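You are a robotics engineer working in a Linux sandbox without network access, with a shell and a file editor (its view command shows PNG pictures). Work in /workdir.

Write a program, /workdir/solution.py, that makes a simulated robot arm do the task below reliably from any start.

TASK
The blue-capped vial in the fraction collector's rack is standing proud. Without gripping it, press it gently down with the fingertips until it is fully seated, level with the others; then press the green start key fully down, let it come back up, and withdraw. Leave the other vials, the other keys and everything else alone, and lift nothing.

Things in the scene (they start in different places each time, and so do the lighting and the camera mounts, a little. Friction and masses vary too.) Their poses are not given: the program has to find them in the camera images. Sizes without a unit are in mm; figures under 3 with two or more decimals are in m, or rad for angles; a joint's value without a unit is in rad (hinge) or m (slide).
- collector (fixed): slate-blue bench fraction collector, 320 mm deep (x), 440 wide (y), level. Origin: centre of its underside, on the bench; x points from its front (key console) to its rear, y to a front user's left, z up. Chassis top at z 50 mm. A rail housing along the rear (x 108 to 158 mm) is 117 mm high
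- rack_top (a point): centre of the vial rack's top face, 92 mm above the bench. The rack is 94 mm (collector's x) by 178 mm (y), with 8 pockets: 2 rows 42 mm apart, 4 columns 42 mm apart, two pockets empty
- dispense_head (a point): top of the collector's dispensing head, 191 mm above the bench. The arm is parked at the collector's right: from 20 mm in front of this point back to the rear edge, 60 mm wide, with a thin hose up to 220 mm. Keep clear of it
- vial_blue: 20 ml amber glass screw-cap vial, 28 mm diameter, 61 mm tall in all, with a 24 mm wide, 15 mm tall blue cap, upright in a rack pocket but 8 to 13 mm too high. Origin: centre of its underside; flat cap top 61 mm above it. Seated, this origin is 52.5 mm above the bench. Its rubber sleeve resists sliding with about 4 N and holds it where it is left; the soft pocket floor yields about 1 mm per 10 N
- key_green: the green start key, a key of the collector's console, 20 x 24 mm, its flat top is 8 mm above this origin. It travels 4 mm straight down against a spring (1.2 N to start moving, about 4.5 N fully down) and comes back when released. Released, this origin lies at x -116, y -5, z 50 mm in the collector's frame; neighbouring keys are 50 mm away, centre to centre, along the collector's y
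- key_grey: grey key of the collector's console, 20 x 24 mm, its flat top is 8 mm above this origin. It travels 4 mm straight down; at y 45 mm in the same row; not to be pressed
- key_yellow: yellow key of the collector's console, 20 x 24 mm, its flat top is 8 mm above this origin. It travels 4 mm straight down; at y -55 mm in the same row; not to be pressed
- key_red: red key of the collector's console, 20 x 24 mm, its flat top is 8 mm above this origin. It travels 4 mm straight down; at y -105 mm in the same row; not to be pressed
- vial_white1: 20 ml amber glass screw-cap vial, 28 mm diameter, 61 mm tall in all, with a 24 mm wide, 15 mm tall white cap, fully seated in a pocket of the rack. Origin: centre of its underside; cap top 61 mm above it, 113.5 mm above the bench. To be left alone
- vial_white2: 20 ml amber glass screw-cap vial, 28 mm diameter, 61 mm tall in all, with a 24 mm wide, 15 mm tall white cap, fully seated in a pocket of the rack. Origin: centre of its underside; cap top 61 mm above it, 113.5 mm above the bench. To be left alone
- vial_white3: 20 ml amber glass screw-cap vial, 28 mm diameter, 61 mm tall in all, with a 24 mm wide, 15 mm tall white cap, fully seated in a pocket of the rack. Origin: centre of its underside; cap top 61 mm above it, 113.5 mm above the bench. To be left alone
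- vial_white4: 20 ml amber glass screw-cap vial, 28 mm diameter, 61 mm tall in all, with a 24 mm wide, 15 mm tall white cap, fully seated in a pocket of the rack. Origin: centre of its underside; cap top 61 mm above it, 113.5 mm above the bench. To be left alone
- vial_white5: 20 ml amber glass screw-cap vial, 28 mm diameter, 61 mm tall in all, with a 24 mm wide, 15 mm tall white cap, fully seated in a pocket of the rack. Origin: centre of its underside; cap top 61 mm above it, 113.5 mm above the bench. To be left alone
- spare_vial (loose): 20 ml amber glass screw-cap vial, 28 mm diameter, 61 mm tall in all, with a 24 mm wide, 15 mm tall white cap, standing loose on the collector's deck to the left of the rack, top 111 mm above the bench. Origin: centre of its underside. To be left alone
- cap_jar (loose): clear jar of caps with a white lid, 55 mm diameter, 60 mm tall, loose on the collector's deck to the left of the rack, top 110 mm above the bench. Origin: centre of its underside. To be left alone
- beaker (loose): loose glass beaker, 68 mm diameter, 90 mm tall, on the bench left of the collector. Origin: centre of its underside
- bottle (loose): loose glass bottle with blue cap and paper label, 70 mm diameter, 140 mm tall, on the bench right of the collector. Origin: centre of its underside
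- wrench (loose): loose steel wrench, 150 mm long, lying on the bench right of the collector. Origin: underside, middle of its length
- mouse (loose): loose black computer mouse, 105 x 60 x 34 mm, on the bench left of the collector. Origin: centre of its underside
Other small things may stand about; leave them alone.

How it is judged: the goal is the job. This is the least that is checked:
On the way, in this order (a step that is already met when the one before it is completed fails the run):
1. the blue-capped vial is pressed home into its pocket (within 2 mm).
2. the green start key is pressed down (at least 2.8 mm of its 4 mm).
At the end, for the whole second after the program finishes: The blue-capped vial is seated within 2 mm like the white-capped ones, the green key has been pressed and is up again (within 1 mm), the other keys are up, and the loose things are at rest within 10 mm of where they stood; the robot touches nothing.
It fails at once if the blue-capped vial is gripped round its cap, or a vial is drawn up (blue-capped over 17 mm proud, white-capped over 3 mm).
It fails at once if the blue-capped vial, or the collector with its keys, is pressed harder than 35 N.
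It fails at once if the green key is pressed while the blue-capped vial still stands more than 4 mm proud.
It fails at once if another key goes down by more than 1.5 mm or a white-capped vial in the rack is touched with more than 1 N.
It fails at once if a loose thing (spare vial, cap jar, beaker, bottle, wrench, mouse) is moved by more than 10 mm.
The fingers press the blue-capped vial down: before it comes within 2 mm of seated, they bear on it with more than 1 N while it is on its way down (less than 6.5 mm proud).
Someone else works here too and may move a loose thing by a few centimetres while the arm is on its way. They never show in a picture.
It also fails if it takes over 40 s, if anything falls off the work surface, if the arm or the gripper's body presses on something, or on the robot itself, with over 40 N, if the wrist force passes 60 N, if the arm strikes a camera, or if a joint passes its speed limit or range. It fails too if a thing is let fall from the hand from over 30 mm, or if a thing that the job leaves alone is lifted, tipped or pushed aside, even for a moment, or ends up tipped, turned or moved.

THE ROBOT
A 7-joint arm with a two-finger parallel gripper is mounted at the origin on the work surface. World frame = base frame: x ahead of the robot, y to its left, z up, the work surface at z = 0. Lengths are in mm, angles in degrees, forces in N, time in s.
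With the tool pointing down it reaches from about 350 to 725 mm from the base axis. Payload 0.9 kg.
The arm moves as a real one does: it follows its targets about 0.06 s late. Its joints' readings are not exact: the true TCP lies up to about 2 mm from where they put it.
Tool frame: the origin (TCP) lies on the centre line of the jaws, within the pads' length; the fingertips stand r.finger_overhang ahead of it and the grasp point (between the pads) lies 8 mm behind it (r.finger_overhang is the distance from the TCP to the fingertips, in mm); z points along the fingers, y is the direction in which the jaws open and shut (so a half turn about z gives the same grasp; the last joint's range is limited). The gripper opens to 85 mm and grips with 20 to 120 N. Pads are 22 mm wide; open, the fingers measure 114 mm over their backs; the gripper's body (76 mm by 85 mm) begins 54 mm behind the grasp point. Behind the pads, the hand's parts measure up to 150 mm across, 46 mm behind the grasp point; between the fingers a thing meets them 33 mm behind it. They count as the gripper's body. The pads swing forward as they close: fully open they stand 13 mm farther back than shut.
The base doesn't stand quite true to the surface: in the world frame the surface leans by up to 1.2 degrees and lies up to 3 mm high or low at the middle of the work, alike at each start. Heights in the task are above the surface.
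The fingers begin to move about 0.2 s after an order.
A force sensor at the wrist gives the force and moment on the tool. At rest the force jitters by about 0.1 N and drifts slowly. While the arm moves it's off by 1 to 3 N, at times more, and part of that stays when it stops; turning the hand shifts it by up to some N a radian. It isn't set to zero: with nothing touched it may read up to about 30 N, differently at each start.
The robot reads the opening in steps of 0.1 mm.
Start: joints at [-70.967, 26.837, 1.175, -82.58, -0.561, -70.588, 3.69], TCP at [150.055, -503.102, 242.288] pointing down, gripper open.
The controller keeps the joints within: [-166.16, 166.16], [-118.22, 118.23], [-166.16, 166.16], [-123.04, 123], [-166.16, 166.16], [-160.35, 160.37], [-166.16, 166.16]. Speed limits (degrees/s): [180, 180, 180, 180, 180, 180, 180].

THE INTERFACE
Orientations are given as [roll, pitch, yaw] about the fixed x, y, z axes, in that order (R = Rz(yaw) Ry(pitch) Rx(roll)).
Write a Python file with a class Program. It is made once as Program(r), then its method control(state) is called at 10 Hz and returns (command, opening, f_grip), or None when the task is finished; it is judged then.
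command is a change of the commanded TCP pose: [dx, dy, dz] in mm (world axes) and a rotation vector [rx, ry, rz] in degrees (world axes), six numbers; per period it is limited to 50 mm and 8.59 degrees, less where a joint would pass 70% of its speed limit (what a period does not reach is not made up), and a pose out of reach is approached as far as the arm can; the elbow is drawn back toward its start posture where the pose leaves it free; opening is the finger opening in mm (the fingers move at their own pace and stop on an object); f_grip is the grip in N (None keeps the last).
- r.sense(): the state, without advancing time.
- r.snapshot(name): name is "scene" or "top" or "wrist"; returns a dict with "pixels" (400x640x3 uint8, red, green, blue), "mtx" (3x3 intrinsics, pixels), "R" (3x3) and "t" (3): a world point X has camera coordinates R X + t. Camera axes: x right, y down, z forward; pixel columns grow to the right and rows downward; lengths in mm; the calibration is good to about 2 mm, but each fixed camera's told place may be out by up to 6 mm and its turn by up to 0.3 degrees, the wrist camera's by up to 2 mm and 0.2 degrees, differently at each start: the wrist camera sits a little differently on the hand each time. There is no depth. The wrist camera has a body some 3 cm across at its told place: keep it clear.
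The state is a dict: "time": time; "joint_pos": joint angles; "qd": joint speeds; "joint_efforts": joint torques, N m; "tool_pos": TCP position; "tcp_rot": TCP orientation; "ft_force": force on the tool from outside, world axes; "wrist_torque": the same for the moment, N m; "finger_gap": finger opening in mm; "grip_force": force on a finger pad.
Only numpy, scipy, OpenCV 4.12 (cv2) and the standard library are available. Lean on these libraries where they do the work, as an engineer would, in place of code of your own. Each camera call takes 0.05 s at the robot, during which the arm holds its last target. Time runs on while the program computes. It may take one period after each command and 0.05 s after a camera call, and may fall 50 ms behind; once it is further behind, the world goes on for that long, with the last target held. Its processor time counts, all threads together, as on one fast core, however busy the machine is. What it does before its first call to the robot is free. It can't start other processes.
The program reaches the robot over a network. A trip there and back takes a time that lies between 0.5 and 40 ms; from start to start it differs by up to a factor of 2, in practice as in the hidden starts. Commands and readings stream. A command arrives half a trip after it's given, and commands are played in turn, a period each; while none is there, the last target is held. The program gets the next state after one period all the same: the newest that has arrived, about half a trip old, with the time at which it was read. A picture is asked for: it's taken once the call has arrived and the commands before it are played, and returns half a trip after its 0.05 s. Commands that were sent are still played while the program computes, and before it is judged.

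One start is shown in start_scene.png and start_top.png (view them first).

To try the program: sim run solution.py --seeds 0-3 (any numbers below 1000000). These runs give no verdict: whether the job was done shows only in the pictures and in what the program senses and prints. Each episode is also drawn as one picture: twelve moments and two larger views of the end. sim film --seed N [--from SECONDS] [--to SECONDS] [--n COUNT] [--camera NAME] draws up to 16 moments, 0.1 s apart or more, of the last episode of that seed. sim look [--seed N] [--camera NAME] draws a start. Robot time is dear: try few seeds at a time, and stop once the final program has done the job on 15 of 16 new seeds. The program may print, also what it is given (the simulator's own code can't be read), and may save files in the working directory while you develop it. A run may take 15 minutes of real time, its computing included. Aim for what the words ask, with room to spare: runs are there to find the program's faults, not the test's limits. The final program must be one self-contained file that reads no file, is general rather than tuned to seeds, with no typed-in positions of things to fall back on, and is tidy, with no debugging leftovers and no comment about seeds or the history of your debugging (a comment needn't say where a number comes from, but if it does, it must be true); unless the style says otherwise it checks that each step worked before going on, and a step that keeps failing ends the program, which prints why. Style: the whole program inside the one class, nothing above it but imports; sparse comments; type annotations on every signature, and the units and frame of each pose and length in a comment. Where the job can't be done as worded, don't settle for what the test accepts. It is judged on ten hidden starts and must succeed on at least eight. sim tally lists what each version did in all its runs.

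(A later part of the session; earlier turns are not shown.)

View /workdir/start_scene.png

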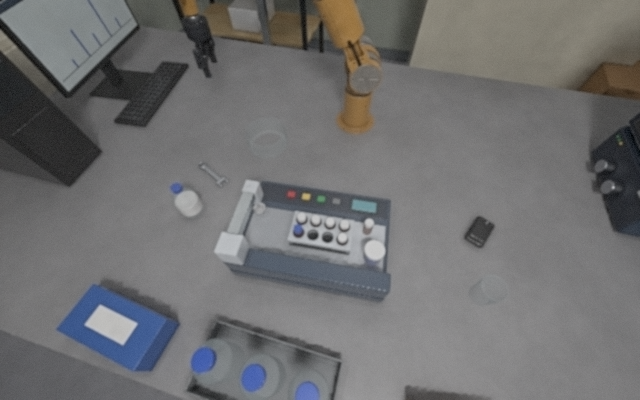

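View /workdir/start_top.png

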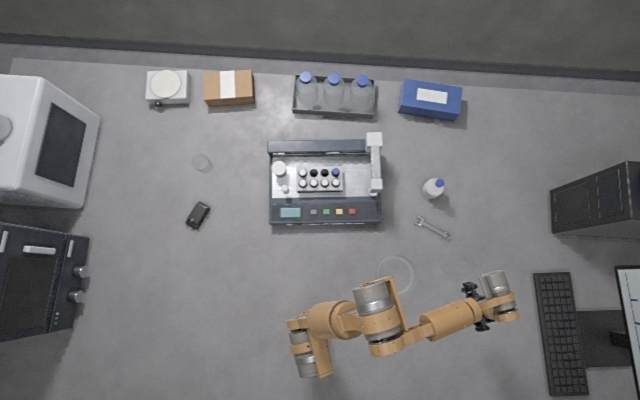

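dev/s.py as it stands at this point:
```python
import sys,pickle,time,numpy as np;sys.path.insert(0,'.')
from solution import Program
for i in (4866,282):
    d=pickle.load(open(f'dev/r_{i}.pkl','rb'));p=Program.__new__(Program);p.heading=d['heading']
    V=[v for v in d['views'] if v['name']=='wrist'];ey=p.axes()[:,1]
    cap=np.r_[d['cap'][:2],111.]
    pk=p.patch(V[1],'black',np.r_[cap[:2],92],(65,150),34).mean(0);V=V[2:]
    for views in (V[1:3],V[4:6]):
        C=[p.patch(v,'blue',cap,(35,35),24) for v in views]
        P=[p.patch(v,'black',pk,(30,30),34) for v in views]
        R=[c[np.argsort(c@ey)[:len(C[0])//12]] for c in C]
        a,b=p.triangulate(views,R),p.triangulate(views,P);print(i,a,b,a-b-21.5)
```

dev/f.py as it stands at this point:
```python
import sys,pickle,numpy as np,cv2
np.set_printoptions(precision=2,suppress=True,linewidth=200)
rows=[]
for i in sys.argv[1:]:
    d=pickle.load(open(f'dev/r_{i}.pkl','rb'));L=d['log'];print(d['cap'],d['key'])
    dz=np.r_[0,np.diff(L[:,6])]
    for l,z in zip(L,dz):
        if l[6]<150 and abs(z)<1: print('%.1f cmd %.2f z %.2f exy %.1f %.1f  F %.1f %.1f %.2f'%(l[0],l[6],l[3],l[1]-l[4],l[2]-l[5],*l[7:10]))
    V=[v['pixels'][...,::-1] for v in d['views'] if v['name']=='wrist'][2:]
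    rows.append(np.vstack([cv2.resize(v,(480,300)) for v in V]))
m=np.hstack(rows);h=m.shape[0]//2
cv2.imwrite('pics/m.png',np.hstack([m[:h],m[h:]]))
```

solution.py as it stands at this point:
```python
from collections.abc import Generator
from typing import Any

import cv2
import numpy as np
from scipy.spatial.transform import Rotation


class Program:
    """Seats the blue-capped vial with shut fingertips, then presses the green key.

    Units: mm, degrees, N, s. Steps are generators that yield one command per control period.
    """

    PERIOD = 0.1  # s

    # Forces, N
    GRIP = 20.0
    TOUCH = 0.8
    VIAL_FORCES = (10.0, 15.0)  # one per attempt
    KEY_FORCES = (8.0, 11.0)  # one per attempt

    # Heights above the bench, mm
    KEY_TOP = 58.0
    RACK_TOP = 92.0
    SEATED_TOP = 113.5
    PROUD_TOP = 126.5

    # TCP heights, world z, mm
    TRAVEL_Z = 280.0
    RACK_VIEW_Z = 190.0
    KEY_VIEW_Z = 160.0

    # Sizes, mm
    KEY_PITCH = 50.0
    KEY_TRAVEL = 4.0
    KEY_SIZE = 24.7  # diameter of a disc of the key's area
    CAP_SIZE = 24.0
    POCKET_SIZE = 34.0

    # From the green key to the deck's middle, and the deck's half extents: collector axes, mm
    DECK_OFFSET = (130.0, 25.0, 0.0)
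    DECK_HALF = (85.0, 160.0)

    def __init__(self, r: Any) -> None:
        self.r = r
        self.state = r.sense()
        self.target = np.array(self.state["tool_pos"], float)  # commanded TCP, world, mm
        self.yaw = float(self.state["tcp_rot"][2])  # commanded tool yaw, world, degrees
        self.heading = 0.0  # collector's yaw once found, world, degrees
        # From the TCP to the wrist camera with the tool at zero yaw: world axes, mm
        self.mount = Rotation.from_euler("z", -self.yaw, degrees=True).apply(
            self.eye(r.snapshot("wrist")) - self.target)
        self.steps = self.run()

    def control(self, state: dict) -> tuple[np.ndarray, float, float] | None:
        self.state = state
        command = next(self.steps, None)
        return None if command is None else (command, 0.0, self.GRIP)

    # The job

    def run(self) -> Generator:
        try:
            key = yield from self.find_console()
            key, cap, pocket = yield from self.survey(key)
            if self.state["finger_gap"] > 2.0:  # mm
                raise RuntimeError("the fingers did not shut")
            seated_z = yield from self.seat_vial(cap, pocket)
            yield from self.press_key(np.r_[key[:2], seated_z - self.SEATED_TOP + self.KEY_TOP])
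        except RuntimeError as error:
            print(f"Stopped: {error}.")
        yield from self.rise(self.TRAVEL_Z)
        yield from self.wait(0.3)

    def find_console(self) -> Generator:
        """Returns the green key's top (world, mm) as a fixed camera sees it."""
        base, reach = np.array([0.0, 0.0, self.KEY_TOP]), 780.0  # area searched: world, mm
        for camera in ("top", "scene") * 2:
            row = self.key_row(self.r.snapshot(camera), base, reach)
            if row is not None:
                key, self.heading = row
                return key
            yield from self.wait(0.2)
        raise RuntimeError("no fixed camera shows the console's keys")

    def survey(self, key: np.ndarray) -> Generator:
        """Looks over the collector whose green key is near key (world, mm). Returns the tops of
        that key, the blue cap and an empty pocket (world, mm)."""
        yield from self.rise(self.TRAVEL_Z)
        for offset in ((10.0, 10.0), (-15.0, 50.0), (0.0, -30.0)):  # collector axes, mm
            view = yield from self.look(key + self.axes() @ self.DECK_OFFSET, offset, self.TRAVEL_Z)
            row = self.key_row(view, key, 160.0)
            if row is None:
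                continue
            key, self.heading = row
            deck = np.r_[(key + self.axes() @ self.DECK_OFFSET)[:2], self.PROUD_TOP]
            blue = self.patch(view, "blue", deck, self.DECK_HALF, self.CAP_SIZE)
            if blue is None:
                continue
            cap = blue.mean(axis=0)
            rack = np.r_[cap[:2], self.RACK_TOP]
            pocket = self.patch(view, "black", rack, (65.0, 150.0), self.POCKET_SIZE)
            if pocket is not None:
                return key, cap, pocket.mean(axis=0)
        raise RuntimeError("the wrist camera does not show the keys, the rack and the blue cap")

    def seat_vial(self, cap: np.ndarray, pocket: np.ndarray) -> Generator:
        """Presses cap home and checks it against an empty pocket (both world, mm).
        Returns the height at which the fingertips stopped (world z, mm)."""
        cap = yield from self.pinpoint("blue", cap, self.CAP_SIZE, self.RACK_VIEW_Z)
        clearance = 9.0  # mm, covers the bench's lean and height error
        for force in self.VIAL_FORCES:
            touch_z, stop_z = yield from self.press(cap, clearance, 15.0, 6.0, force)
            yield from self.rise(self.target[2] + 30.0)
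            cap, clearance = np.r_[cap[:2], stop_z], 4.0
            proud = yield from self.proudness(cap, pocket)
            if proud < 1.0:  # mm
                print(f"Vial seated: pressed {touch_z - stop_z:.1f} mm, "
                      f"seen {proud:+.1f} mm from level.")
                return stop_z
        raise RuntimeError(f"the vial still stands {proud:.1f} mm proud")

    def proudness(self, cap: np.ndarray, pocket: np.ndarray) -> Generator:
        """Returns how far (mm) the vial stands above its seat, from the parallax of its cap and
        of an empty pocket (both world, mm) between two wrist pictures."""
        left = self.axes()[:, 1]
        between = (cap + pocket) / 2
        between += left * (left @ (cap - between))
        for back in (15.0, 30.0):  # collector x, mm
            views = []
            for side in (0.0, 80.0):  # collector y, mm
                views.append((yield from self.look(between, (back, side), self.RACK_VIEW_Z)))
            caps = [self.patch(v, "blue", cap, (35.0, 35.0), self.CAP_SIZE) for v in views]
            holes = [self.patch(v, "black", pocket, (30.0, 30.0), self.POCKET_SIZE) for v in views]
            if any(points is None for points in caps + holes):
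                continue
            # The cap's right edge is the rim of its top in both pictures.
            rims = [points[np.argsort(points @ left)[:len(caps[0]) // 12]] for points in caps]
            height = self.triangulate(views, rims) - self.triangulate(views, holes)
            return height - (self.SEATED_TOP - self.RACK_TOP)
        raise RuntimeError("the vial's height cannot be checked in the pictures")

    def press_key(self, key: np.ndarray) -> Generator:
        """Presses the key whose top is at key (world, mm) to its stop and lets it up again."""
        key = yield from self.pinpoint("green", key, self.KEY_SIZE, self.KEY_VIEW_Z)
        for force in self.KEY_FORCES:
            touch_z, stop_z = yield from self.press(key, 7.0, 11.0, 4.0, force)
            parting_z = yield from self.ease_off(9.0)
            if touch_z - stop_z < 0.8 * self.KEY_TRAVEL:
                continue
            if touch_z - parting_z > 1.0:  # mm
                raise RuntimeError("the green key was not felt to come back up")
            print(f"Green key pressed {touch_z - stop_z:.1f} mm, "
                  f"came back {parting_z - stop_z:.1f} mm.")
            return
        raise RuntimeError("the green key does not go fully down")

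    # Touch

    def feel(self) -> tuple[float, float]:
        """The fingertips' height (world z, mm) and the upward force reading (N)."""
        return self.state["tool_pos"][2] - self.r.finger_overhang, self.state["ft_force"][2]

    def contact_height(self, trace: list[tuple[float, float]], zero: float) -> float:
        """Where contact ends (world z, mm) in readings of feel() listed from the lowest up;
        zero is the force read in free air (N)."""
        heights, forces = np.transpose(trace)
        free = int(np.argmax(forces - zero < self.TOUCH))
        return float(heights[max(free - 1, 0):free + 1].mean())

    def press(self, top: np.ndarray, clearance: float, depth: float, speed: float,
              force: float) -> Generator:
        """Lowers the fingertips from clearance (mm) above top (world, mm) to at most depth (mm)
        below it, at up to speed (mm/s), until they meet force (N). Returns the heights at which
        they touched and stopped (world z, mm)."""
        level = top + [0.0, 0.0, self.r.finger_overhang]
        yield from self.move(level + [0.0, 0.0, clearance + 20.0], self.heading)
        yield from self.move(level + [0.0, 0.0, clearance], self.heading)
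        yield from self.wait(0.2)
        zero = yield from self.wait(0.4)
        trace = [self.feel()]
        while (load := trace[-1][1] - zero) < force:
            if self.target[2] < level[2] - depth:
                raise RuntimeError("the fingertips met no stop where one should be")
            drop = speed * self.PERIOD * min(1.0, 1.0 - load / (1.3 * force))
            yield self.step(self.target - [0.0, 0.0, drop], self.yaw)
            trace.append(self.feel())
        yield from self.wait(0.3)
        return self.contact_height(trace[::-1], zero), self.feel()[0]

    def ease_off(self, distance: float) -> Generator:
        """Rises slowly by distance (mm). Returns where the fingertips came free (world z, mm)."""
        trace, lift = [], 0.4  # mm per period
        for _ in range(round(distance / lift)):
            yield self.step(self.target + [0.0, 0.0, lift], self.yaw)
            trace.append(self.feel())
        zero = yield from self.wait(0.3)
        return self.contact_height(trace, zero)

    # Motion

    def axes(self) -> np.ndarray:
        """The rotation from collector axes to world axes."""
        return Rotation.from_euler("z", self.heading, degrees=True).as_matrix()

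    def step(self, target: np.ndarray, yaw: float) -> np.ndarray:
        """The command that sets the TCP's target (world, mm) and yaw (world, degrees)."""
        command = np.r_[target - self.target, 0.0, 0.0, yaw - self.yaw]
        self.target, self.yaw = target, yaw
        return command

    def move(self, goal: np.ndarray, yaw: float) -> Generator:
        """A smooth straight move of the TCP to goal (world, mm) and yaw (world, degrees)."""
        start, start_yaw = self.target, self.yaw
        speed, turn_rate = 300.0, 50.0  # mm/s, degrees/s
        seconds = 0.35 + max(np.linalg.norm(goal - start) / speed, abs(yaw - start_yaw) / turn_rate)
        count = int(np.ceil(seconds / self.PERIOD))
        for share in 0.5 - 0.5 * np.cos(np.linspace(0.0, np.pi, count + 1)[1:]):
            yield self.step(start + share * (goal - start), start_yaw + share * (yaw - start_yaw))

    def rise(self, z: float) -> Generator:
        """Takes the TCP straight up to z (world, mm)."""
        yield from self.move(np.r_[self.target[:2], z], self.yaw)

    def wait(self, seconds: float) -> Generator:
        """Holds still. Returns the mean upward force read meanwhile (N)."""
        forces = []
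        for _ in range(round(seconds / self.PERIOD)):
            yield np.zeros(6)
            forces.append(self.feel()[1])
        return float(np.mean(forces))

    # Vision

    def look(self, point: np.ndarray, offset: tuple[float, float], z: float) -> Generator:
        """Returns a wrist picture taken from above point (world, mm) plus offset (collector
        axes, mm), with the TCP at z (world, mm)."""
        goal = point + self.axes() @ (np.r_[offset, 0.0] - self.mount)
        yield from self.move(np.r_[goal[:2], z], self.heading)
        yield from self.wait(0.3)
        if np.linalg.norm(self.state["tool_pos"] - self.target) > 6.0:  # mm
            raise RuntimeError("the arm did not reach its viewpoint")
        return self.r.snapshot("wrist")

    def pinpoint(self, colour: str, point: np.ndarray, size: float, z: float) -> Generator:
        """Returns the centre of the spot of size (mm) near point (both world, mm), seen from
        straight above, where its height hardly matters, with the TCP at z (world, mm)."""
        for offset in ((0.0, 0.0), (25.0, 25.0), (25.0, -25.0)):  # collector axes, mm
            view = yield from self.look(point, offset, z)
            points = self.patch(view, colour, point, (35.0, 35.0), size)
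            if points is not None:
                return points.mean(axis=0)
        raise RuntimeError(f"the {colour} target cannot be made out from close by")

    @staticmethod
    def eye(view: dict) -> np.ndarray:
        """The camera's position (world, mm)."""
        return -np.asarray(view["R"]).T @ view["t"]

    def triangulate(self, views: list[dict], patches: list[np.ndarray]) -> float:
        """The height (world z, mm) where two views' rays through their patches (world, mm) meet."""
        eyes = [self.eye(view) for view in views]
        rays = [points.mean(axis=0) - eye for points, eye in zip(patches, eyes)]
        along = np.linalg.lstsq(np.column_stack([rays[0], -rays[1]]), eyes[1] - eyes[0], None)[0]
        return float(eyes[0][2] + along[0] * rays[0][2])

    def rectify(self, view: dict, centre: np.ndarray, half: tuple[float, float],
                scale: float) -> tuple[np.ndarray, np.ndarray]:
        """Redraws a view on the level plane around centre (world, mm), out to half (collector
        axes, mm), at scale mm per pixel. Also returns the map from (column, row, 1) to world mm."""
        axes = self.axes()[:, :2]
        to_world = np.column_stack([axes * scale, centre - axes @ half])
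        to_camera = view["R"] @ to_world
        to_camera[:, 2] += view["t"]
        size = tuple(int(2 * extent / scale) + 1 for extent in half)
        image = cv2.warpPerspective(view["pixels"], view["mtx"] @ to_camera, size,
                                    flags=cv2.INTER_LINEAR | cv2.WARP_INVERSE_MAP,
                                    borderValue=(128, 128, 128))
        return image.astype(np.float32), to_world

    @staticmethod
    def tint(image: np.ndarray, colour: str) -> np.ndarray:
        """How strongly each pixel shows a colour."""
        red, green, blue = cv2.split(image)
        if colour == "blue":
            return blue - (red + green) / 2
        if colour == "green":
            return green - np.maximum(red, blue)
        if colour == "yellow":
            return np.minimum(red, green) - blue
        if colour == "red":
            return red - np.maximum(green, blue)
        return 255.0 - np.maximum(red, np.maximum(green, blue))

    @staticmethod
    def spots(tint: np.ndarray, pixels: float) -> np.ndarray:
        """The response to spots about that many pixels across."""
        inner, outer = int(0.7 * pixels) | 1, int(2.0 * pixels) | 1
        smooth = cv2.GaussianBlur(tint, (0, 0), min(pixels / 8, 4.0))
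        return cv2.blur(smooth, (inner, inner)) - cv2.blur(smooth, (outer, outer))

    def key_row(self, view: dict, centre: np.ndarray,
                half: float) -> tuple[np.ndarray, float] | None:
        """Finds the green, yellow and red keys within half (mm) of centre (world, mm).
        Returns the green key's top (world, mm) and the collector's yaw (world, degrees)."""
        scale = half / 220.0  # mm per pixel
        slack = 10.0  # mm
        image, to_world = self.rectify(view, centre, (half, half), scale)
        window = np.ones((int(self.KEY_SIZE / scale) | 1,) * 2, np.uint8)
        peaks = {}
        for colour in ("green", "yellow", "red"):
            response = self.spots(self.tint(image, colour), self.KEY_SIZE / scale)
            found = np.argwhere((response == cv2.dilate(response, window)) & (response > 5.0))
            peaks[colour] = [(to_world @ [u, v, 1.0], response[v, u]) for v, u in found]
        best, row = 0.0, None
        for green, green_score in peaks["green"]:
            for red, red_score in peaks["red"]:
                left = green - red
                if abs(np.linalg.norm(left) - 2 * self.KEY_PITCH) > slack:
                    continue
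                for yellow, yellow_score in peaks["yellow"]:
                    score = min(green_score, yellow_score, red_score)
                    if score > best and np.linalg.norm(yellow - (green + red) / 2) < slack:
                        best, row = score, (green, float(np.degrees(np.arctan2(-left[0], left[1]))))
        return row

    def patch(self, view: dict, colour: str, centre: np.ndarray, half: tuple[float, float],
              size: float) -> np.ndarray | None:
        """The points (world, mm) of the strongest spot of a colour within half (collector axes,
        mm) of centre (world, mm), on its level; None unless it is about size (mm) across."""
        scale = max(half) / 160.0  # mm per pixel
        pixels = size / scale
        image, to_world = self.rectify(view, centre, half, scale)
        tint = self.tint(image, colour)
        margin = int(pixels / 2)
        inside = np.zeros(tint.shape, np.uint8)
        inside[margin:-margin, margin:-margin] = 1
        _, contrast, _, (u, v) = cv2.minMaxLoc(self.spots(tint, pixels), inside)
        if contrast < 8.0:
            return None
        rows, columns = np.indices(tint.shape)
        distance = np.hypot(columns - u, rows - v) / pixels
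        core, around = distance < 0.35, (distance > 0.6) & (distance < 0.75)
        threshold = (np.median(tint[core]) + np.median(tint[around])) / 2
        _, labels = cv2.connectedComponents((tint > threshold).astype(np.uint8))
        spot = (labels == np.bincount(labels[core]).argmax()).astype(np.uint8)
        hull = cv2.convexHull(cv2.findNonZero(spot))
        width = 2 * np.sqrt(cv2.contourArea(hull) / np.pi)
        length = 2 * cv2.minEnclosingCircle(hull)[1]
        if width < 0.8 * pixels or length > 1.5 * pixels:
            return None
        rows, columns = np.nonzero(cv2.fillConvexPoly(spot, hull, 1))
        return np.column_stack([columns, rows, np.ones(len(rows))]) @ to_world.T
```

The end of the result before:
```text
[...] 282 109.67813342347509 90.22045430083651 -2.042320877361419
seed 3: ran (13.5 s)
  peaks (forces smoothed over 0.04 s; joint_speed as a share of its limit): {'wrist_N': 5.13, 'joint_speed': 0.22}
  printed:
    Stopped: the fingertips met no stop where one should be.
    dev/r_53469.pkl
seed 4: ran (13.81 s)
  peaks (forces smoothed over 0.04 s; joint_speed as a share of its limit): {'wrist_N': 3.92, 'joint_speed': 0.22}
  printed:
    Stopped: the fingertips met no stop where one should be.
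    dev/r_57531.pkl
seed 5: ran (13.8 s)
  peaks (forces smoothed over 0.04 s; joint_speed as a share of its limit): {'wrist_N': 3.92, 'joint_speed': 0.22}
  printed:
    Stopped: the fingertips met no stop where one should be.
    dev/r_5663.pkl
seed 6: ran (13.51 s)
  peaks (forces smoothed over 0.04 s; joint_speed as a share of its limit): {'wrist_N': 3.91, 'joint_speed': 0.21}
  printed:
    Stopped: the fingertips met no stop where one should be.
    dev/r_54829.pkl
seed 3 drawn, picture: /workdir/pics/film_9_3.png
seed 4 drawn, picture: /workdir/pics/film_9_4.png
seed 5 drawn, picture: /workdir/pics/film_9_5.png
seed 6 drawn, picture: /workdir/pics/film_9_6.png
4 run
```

```bash
cd /workdir; python3 - <<'E'
s=open('solution.py').read()
s=s.replace("""        for force in self.VIAL_FORCES:
            touch_z, stop_z = yield from self.press(cap, clearance, 15.0, 6.0, force)
""","""        lowest = self.SEATED_TOP - clearance  # world z, mm
        for force in self.VIAL_FORCES:
            touch_z, stop_z = yield from self.press(cap, clearance, cap[2] - lowest, 6.0, force)
""")
open('solution.py','w').write(s)
E
cat solution.py dev/tail.py > dev/d.py && sim run dev/d.py --seeds 3-6
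```

```text
seed 3: ran (26.66 s)
  peaks (forces smoothed over 0.04 s; joint_speed as a share of its limit): {'wrist_N': 11.62, 'joint_speed': 0.26}
  printed:
    Vial seated: pressed 12.8 mm, seen -2.9 mm from level.
    Green key pressed 4.1 mm, came back 4.0 mm.
    dev/r_53469.pkl
seed 4: ran (27.06 s)
  peaks (forces smoothed over 0.04 s; joint_speed as a share of its limit): {'wrist_N': 11.05, 'joint_speed': 0.32}
  printed:
    Vial seated: pressed 11.2 mm, seen -2.6 mm from level.
    Green key pressed 4.2 mm, came back 4.0 mm.
    dev/r_57531.pkl
seed 5: ran (26.96 s)
  peaks (forces smoothed over 0.04 s; joint_speed as a share of its limit): {'wrist_N': 10.61, 'joint_speed': 0.28}
  printed:
    Vial seated: pressed 8.3 mm, seen -2.7 mm from level.
    Green key pressed 4.3 mm, came back 4.0 mm.
    dev/r_5663.pkl
seed 6: ran (26.76 s)
  peaks (forces smoothed over 0.04 s; joint_speed as a share of its limit): {'wrist_N': 10.66, 'joint_speed': 0.27}
  printed:
    Vial seated: pressed 9.7 mm, seen -3.4 mm from level.
    Green key pressed 4.1 mm, came back 4.3 mm.
    dev/r_54829.pkl
seed 3 drawn, picture: /workdir/pics/film_13_3.png
seed 4 drawn, picture: /workdir/pics/film_13_4.png
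seed 5 drawn, picture: /workdir/pics/film_13_5.png
seed 6 drawn, picture: /workdir/pics/film_13_6.png
4 run
```

```bash
cd /workdir; cat > dev/s.py <<'E'
import sys,pickle,time,cv2,numpy as np;sys.path.insert(0,'.')
from solution import Program
np.set_printoptions(precision=2,suppress=True)
out=[]
for i in sys.argv[1:]:
    d=pickle.load(open(f'dev/r_{i}.pkl','rb'));p=Program.__new__(Program);p.heading=0
    key,p.heading=p.key_row([v for v in d['views'] if v['name']=='top'][0],np.array([0,0,58.]),780)
    V=[v for v in d['views'] if v['name']=='wrist']
    key,p.heading=p.key_row(V[1],key,160);ey=p.axes()[:,1]
    cap=p.patch(V[1],'blue',np.r_[(key+p.axes()@p.DECK_OFFSET)[:2],126.5],p.DECK_HALF,24).mean(0)
    L=d['log'];stop=L[np.linalg.norm(L[:,1:3]-cap[:2],axis=1)<8,3].min()-11;cap[2]=stop
    pk=p.patch(V[1],'black',np.r_[cap[:2],92],(65,150),34).mean(0)
    views=V[3:5] if len(V)<9 else V[6:8]
    C=[p.patch(v,'blue',cap,(35,35),24) for v in views]
    P=[p.patch(v,'black',pk,(30,30),34) for v in views]
    R=[c[np.argsort(c@ey)[:len(C[0])//12]] for c in C]
    a,b,c=p.triangulate(views,R),p.triangulate(views,P),p.triangulate(views,C)
    print(i,'stop %.2f rim %.2f cen %.2f pocket %.2f | rim-pk %.2f cen-pk %.2f stop-pk %.2f key %.2f'%(stop,a,c,b,a-b,c-b,stop-b,stop-L[:,3].min()+11-4),p.axes().T@(pk-cap),p.axes().T@(cap-key))
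    t=[]
    for v,c in zip(views,C):
        I,M=p.rectify(v,cap,(25,25),.16);I=I.astype(np.uint8)
        uv=np.linalg.lstsq(M[:,:2],(c-M[:,2]).T,None)[0].T
        cv2.polylines(I,[cv2.convexHull(uv.round().astype(np.int32))],True,(255,0,0));t.append(I[...,::-1])
    out.append(np.vstack(t))
cv2.imwrite('pics/m.png',np.hstack(out))
E
python3 dev/s.py 4866 282 53469 57531 5663 54829
```

View /workdir/pics/m.png

```text
4866 stop 111.23 rim 110.18 cen 107.03 pocket 90.25 | rim-pk 19.92 cen-pk 16.78 stop-pk 20.98 key 56.24 [  0.29  38.72 -19.23] [143.41 -34.66  53.23]
282 stop 111.06 rim 109.74 cen 105.78 pocket 90.22 | rim-pk 19.52 cen-pk 15.55 stop-pk 20.84 key 56.03 [ 40.8   -1.34 -19.06] [102.87   5.16  53.06]
53469 stop 110.92 rim 109.58 cen 106.36 pocket 91.00 | rim-pk 18.58 cen-pk 15.36 stop-pk 19.92 key 55.92 [ 41.28 -41.73 -18.92] [102.06  45.7   52.92]
57531 stop 111.25 rim 107.54 cen 105.92 pocket 88.64 | rim-pk 18.90 cen-pk 17.28 stop-pk 22.61 key 56.03 [ 41.32  40.79 -19.25] [102.01   3.92  53.25]
5663 stop 111.16 rim 108.28 cen 104.83 pocket 89.57 | rim-pk 18.71 cen-pk 15.26 stop-pk 21.59 key 56.05 [ 40.37  38.85 -19.16] [102.94 -33.6   53.16]
54829 stop 111.09 rim 110.05 cen 108.34 pocket 92.06 | rim-pk 17.99 cen-pk 16.29 stop-pk 19.03 key 55.95 [ 41.54 -41.67 -19.09] [102.4   46.3   53.09]
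```

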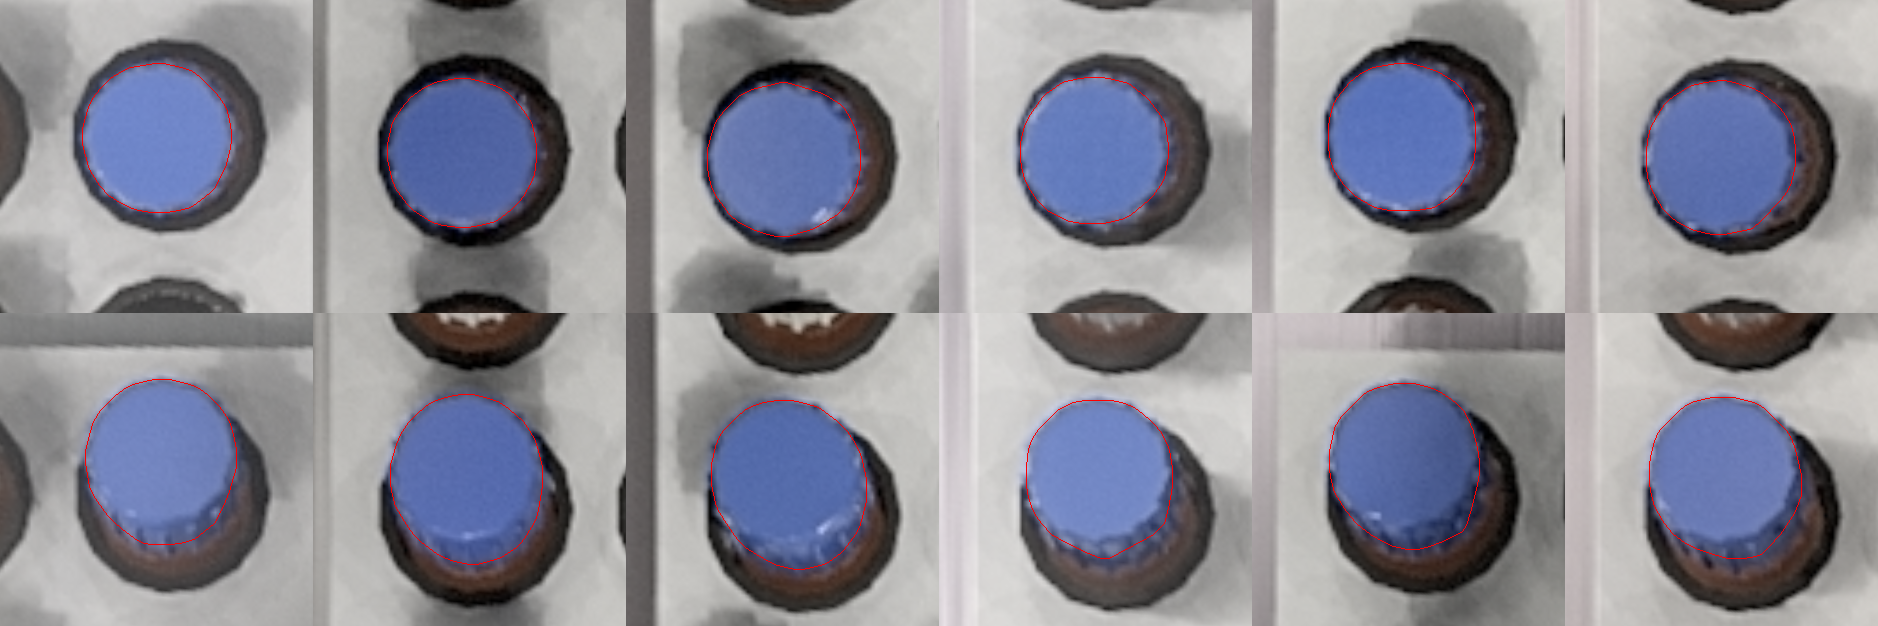

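```bash
cd /workdir; python3 - <<'E'
s=open('solution.py').read()
s=s.replace("""    POCKET_SIZE = 34.0
""","""    POCKET_SIZE = 34.0
    SEATED_RIM = 19.0  # a seated cap's rim above a pocket's mouth, as measured in wrist pictures
""")
s=s.replace("""            height = self.triangulate(views, rims) - self.triangulate(views, holes)
            return height - (self.SEATED_TOP - self.RACK_TOP)
""","""            return self.triangulate(views, rims) - self.triangulate(views, holes) - self.SEATED_RIM
""")
s=s.replace("if proud < 1.0:","if proud < 2.0:")
s=s.replace("eyes[1] - eyes[0], None)[0]","eyes[1] - eyes[0])[0]")
open('solution.py','w').write(s)
E
sim run solution.py --seeds 100-105
```

```text
seed 100: ran (26.76 s)
  peaks (forces smoothed over 0.04 s; joint_speed as a share of its limit): {'wrist_N': 11.09, 'joint_speed': 0.32}
  printed:
    Vial seated: pressed 8.8 mm, seen -0.4 mm from level.
    Green key pressed 4.2 mm, came back 4.0 mm.
seed 101: ran (26.76 s)
  peaks (forces smoothed over 0.04 s; joint_speed as a share of its limit): {'wrist_N': 10.73, 'joint_speed': 0.25}
  printed:
    Vial seated: pressed 11.3 mm, seen -0.2 mm from level.
    Green key pressed 4.1 mm, came back 3.9 mm.
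seed 102: ran (27.06 s)
  peaks (forces smoothed over 0.04 s; joint_speed as a share of its limit): {'wrist_N': 11.31, 'joint_speed': 0.28}
  printed:
    Vial seated: pressed 13.0 mm, seen -0.4 mm from level.
    Green key pressed 4.2 mm, came back 4.2 mm.
seed 103: ran (26.76 s)
  peaks (forces smoothed over 0.04 s; joint_speed as a share of its limit): {'wrist_N': 11.11, 'joint_speed': 0.25}
  printed:
    Vial seated: pressed 9.8 mm, seen -0.9 mm from level.
    Green key pressed 4.1 mm, came back 4.3 mm.
seed 104: ran (27.26 s)
  peaks (forces smoothed over 0.04 s; joint_speed as a share of its limit): {'wrist_N': 11.07, 'joint_speed': 0.3}
  printed:
    Vial seated: pressed 12.2 mm, seen +0.6 mm from level.
    Green key pressed 4.1 mm, came back 3.9 mm.
seed 105: ran (27.36 s)
  peaks (forces smoothed over 0.04 s; joint_speed as a share of its limit): {'wrist_N': 10.8, 'joint_speed': 0.28}
  printed:
    Vial seated: pressed 11.6 mm, seen -0.2 mm from level.
    Green key pressed 4.2 mm, came back 4.2 mm.
seed 100 drawn, picture: /workdir/pics/film_19_100.png
seed 101 drawn, picture: /workdir/pics/film_19_101.png
seed 102 drawn, picture: /workdir/pics/film_19_102.png
seed 103 drawn, picture: /workdir/pics/film_19_103.png
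seed 104 drawn, picture: /workdir/pics/film_19_104.png
seed 105 drawn, picture: /workdir/pics/film_19_105.png
6 run
```

```bash
cd /workdir; sim film --seed 102 --from 6 --to 26 --n 16 --camera wrist; sim run solution.py --seeds 106-110
```

View /workdir/pics/film_19_104.png

```text
picture: /workdir/pics/part_0_102.png
seed 106: ran (26.76 s)
  peaks (forces smoothed over 0.04 s; joint_speed as a share of its limit): {'wrist_N': 11.07, 'joint_speed': 0.28}
  printed:
    Vial seated: pressed 9.1 mm, seen +0.2 mm from level.
    Green key pressed 4.1 mm, came back 3.8 mm.
seed 107: ran (26.96 s)
  peaks (forces smoothed over 0.04 s; joint_speed as a share of its limit): {'wrist_N': 10.72, 'joint_speed': 0.25}
  printed:
    Vial seated: pressed 10.5 mm, seen -1.5 mm from level.
    Green key pressed 4.3 mm, came back 4.2 mm.
seed 108: ran (27.06 s)
  peaks (forces smoothed over 0.04 s; joint_speed as a share of its limit): {'wrist_N': 9.92, 'joint_speed': 0.29}
  printed:
    Vial seated: pressed 10.0 mm, seen +0.2 mm from level.
    Green key pressed 4.1 mm, came back 3.9 mm.
seed 109: ran (26.96 s)
  peaks (forces smoothed over 0.04 s; joint_speed as a share of its limit): {'wrist_N': 11.07, 'joint_speed': 0.3}
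  printed:
    Vial seated: pressed 9.3 mm, seen -0.8 mm from level.
    Green key pressed 4.1 mm, came back 3.9 mm.
seed 110: ran (26.76 s)
  peaks (forces smoothed over 0.04 s; joint_speed as a share of its limit): {'wrist_N': 10.75, 'joint_speed': 0.28}
  printed:
    Vial seated: pressed 9.5 mm, seen -0.9 mm from level.
    Green key pressed 4.1 mm, came back 4.0 mm.
seed 106 drawn, picture: /workdir/pics/film_24_106.png
seed 107 drawn, picture: /workdir/pics/film_24_107.png
seed 108 drawn, picture: /workdir/pics/film_24_108.png
seed 109 drawn, picture: /workdir/pics/film_24_109.png
seed 110 drawn, picture: /workdir/pics/film_24_110.png
5 run
```

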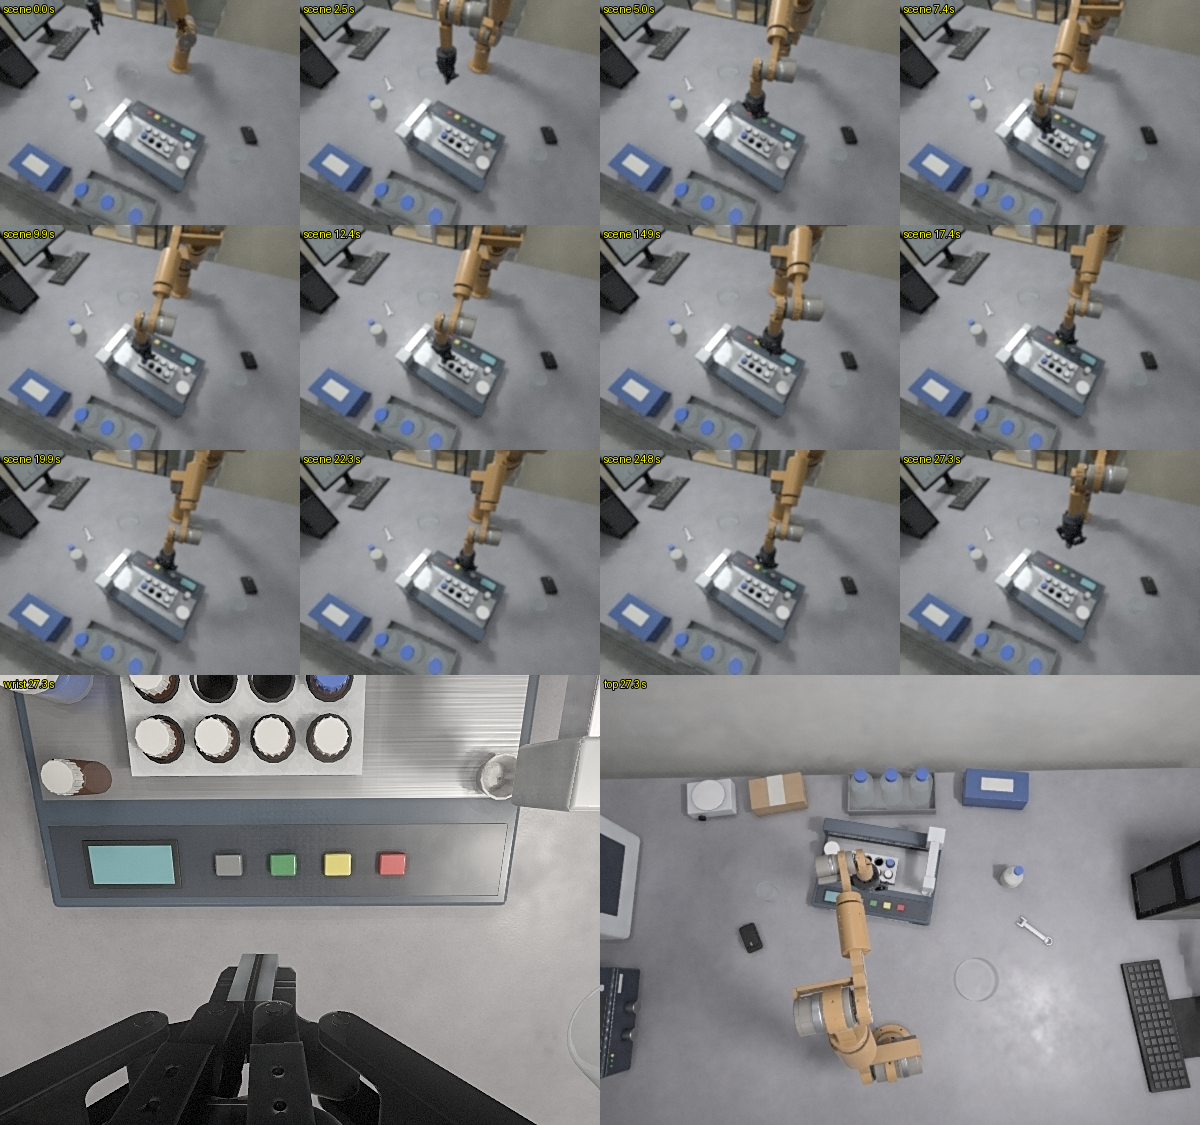

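```bash
cd /workdir; sim run solution.py --seeds 111-115; sim tally; python3 -c "
import cv2,glob,numpy as np
I=[cv2.resize(cv2.imread(glob.glob(f'pics/film_*_{s}.png')[0])[675:,:600],(450,343)) for s in range(100,116)]
cv2.imwrite('pics/m.png',np.vstack([np.hstack(I[k:k+4]) for k in range(0,16,4)]))"; awk 'length>100' solution.py
```

View /workdir/pics/part_0_102.png

View /workdir/pics/m.png

```text
seed 111: ran (26.76 s)
  peaks (forces smoothed over 0.04 s; joint_speed as a share of its limit): {'wrist_N': 11.03, 'joint_speed': 0.26}
  printed:
    Vial seated: pressed 9.1 mm, seen -0.7 mm from level.
    Green key pressed 4.2 mm, came back 4.1 mm.
seed 112: ran (27.06 s)
  peaks (forces smoothed over 0.04 s; joint_speed as a share of its limit): {'wrist_N': 10.81, 'joint_speed': 0.26}
  printed:
    Vial seated: pressed 11.2 mm, seen -0.6 mm from level.
    Green key pressed 4.2 mm, came back 4.2 mm.
seed 113: ran (26.36 s)
  peaks (forces smoothed over 0.04 s; joint_speed as a share of its limit): {'wrist_N': 11.5, 'joint_speed': 0.26}
  printed:
    Vial seated: pressed 9.0 mm, seen +0.5 mm from level.
    Green key pressed 4.2 mm, came back 4.2 mm.
seed 114: ran (26.66 s)
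  peaks (forces smoothed over 0.04 s; joint_speed as a share of its limit): {'wrist_N': 10.73, 'joint_speed': 0.24}
  printed:
    Vial seated: pressed 11.9 mm, seen +0.2 mm from level.
    Green key pressed 4.1 mm, came back 3.9 mm.
seed 115: ran (27.16 s)
  peaks (forces smoothed over 0.04 s; joint_speed as a share of its limit): {'wrist_N': 11.0, 'joint_speed': 0.25}
  printed:
    Vial seated: pressed 10.8 mm, seen -0.7 mm from level.
    Green key pressed 4.1 mm, came back 4.1 mm.
seed 111 drawn, picture: /workdir/pics/film_29_111.png
seed 112 drawn, picture: /workdir/pics/film_29_112.png
seed 113 drawn, picture: /workdir/pics/film_29_113.png
seed 114 drawn, picture: /workdir/pics/film_29_114.png
seed 115 drawn, picture: /workdir/pics/film_29_115.png
5 run
version 1, dev/p0.py: 1 runs, on seeds 1; peak wrist force 0 N, highest fall 0 mm, largest shift of a thing to be left alone 0 mm
version 2, dev/p1.py: 2 runs, on seeds 1-2; peak wrist force 2 N, highest fall 0 mm, largest shift of a thing to be left alone 0 mm
version 3, dev/d.py: 2 runs, on seeds 1-2; peak wrist force 11 N, highest fall 0 mm, largest shift of a thing to be left alone 0 mm
version 4, dev/d.py: 4 runs, on seeds 3-6; peak wrist force 5 N, highest fall 0 mm, largest shift of a thing to be left alone 0 mm
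version 5, dev/d.py: 4 runs, on seeds 3-6; peak wrist force 12 N, highest fall 0 mm, largest shift of a thing to be left alone 0 mm
version 6, solution.py as it stands: 16 runs, on seeds 100-115; peak wrist force 12 N, highest fall 0 mm, largest shift of a thing to be left alone 0 mm
```

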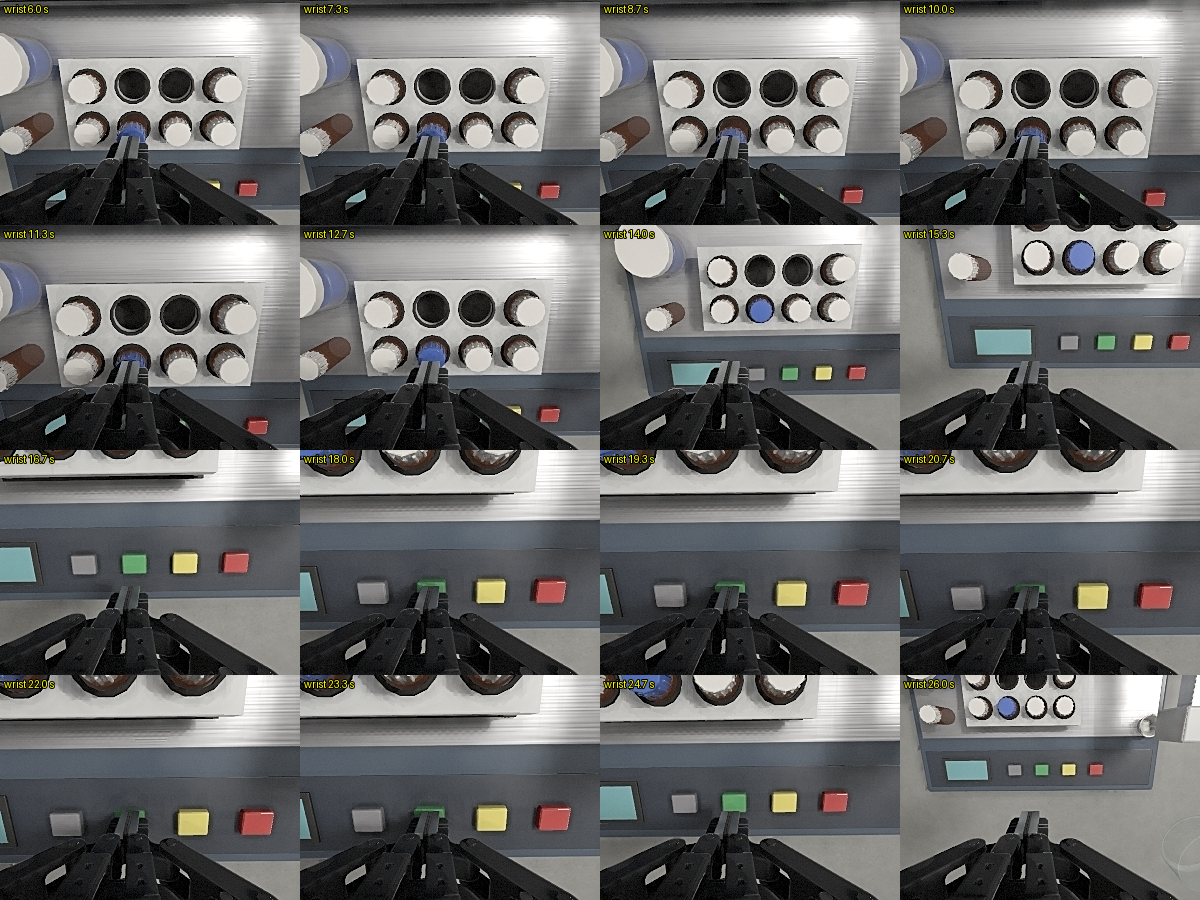

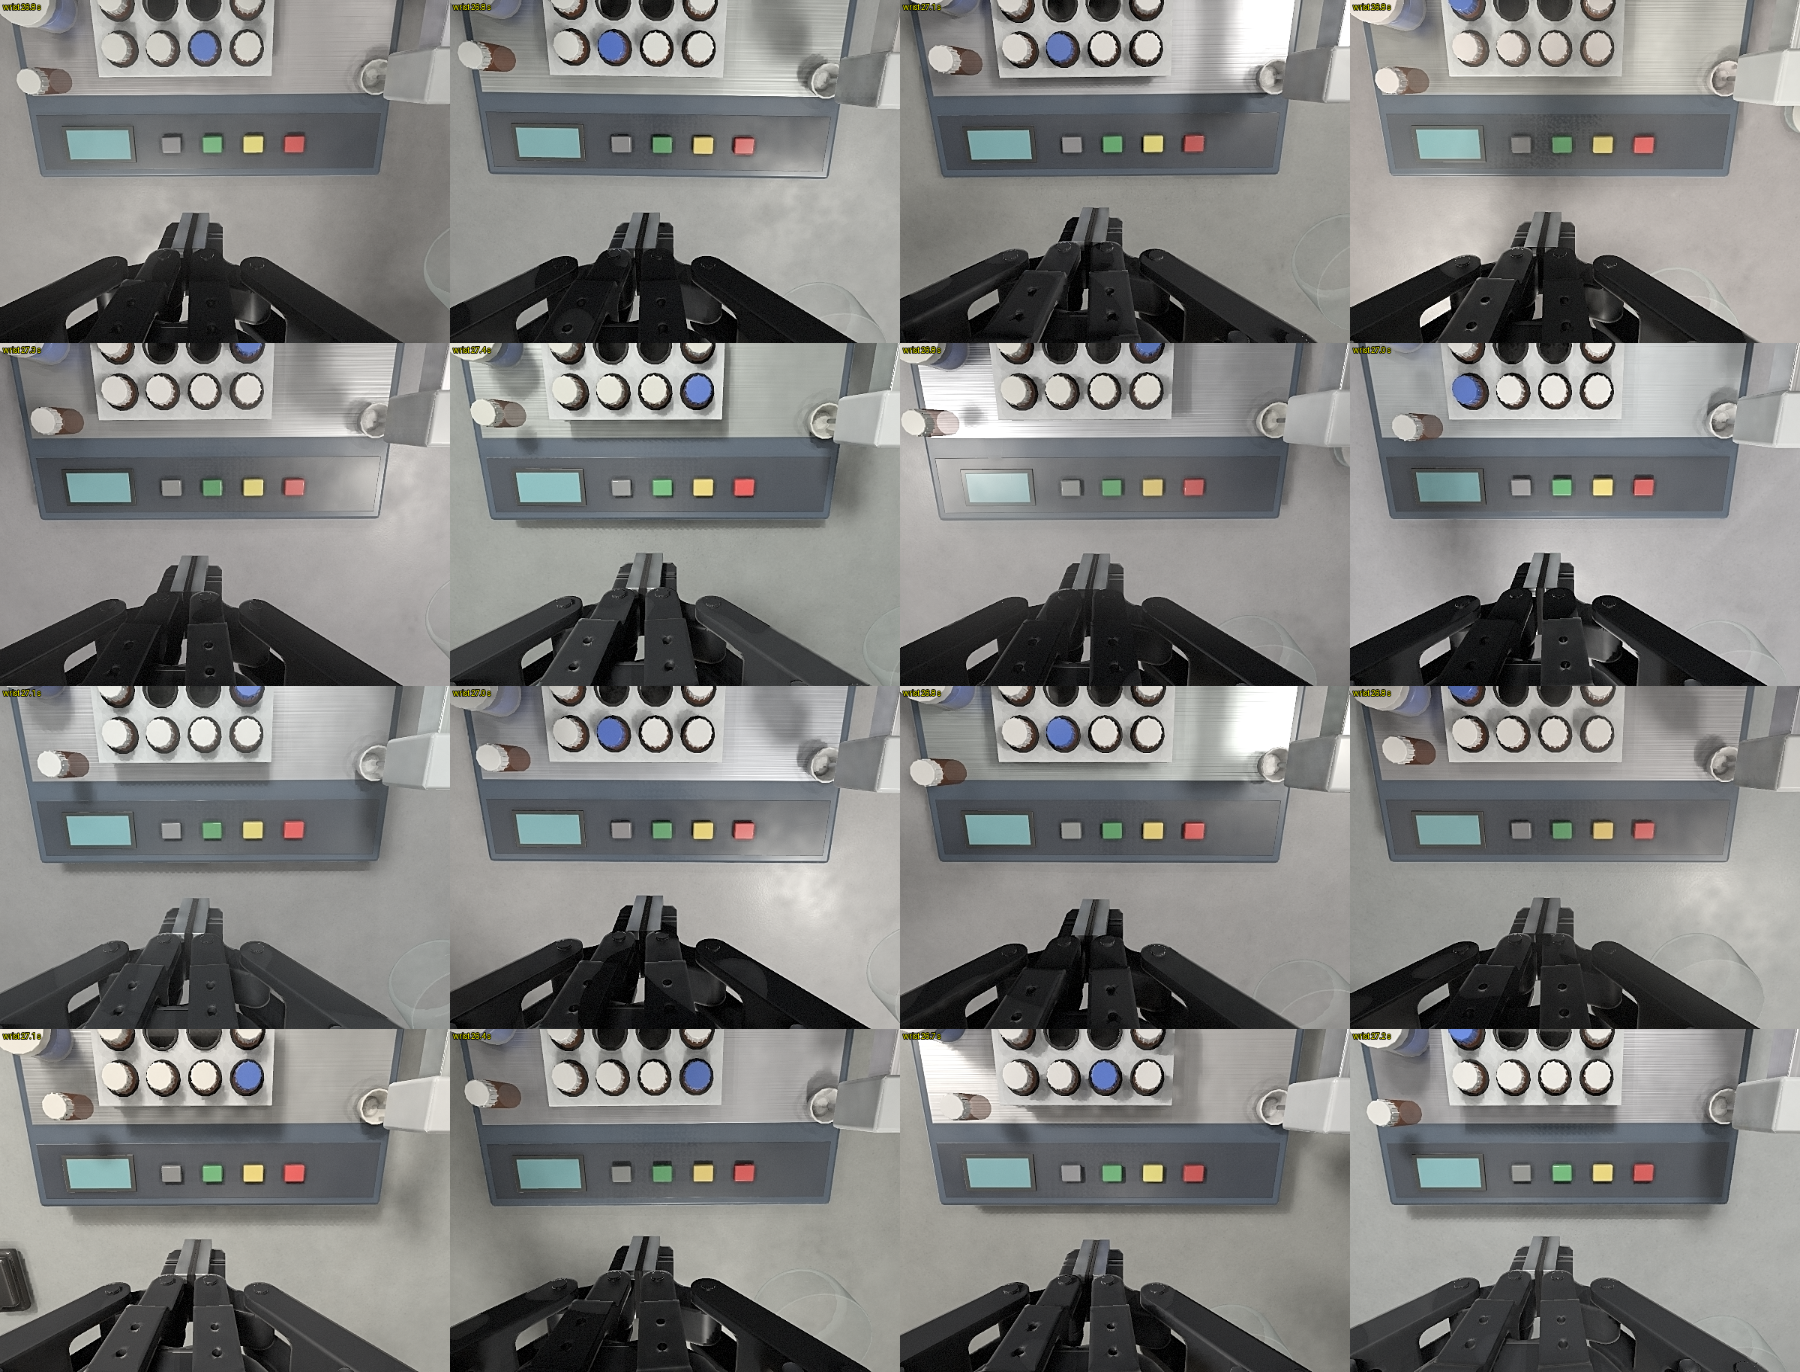

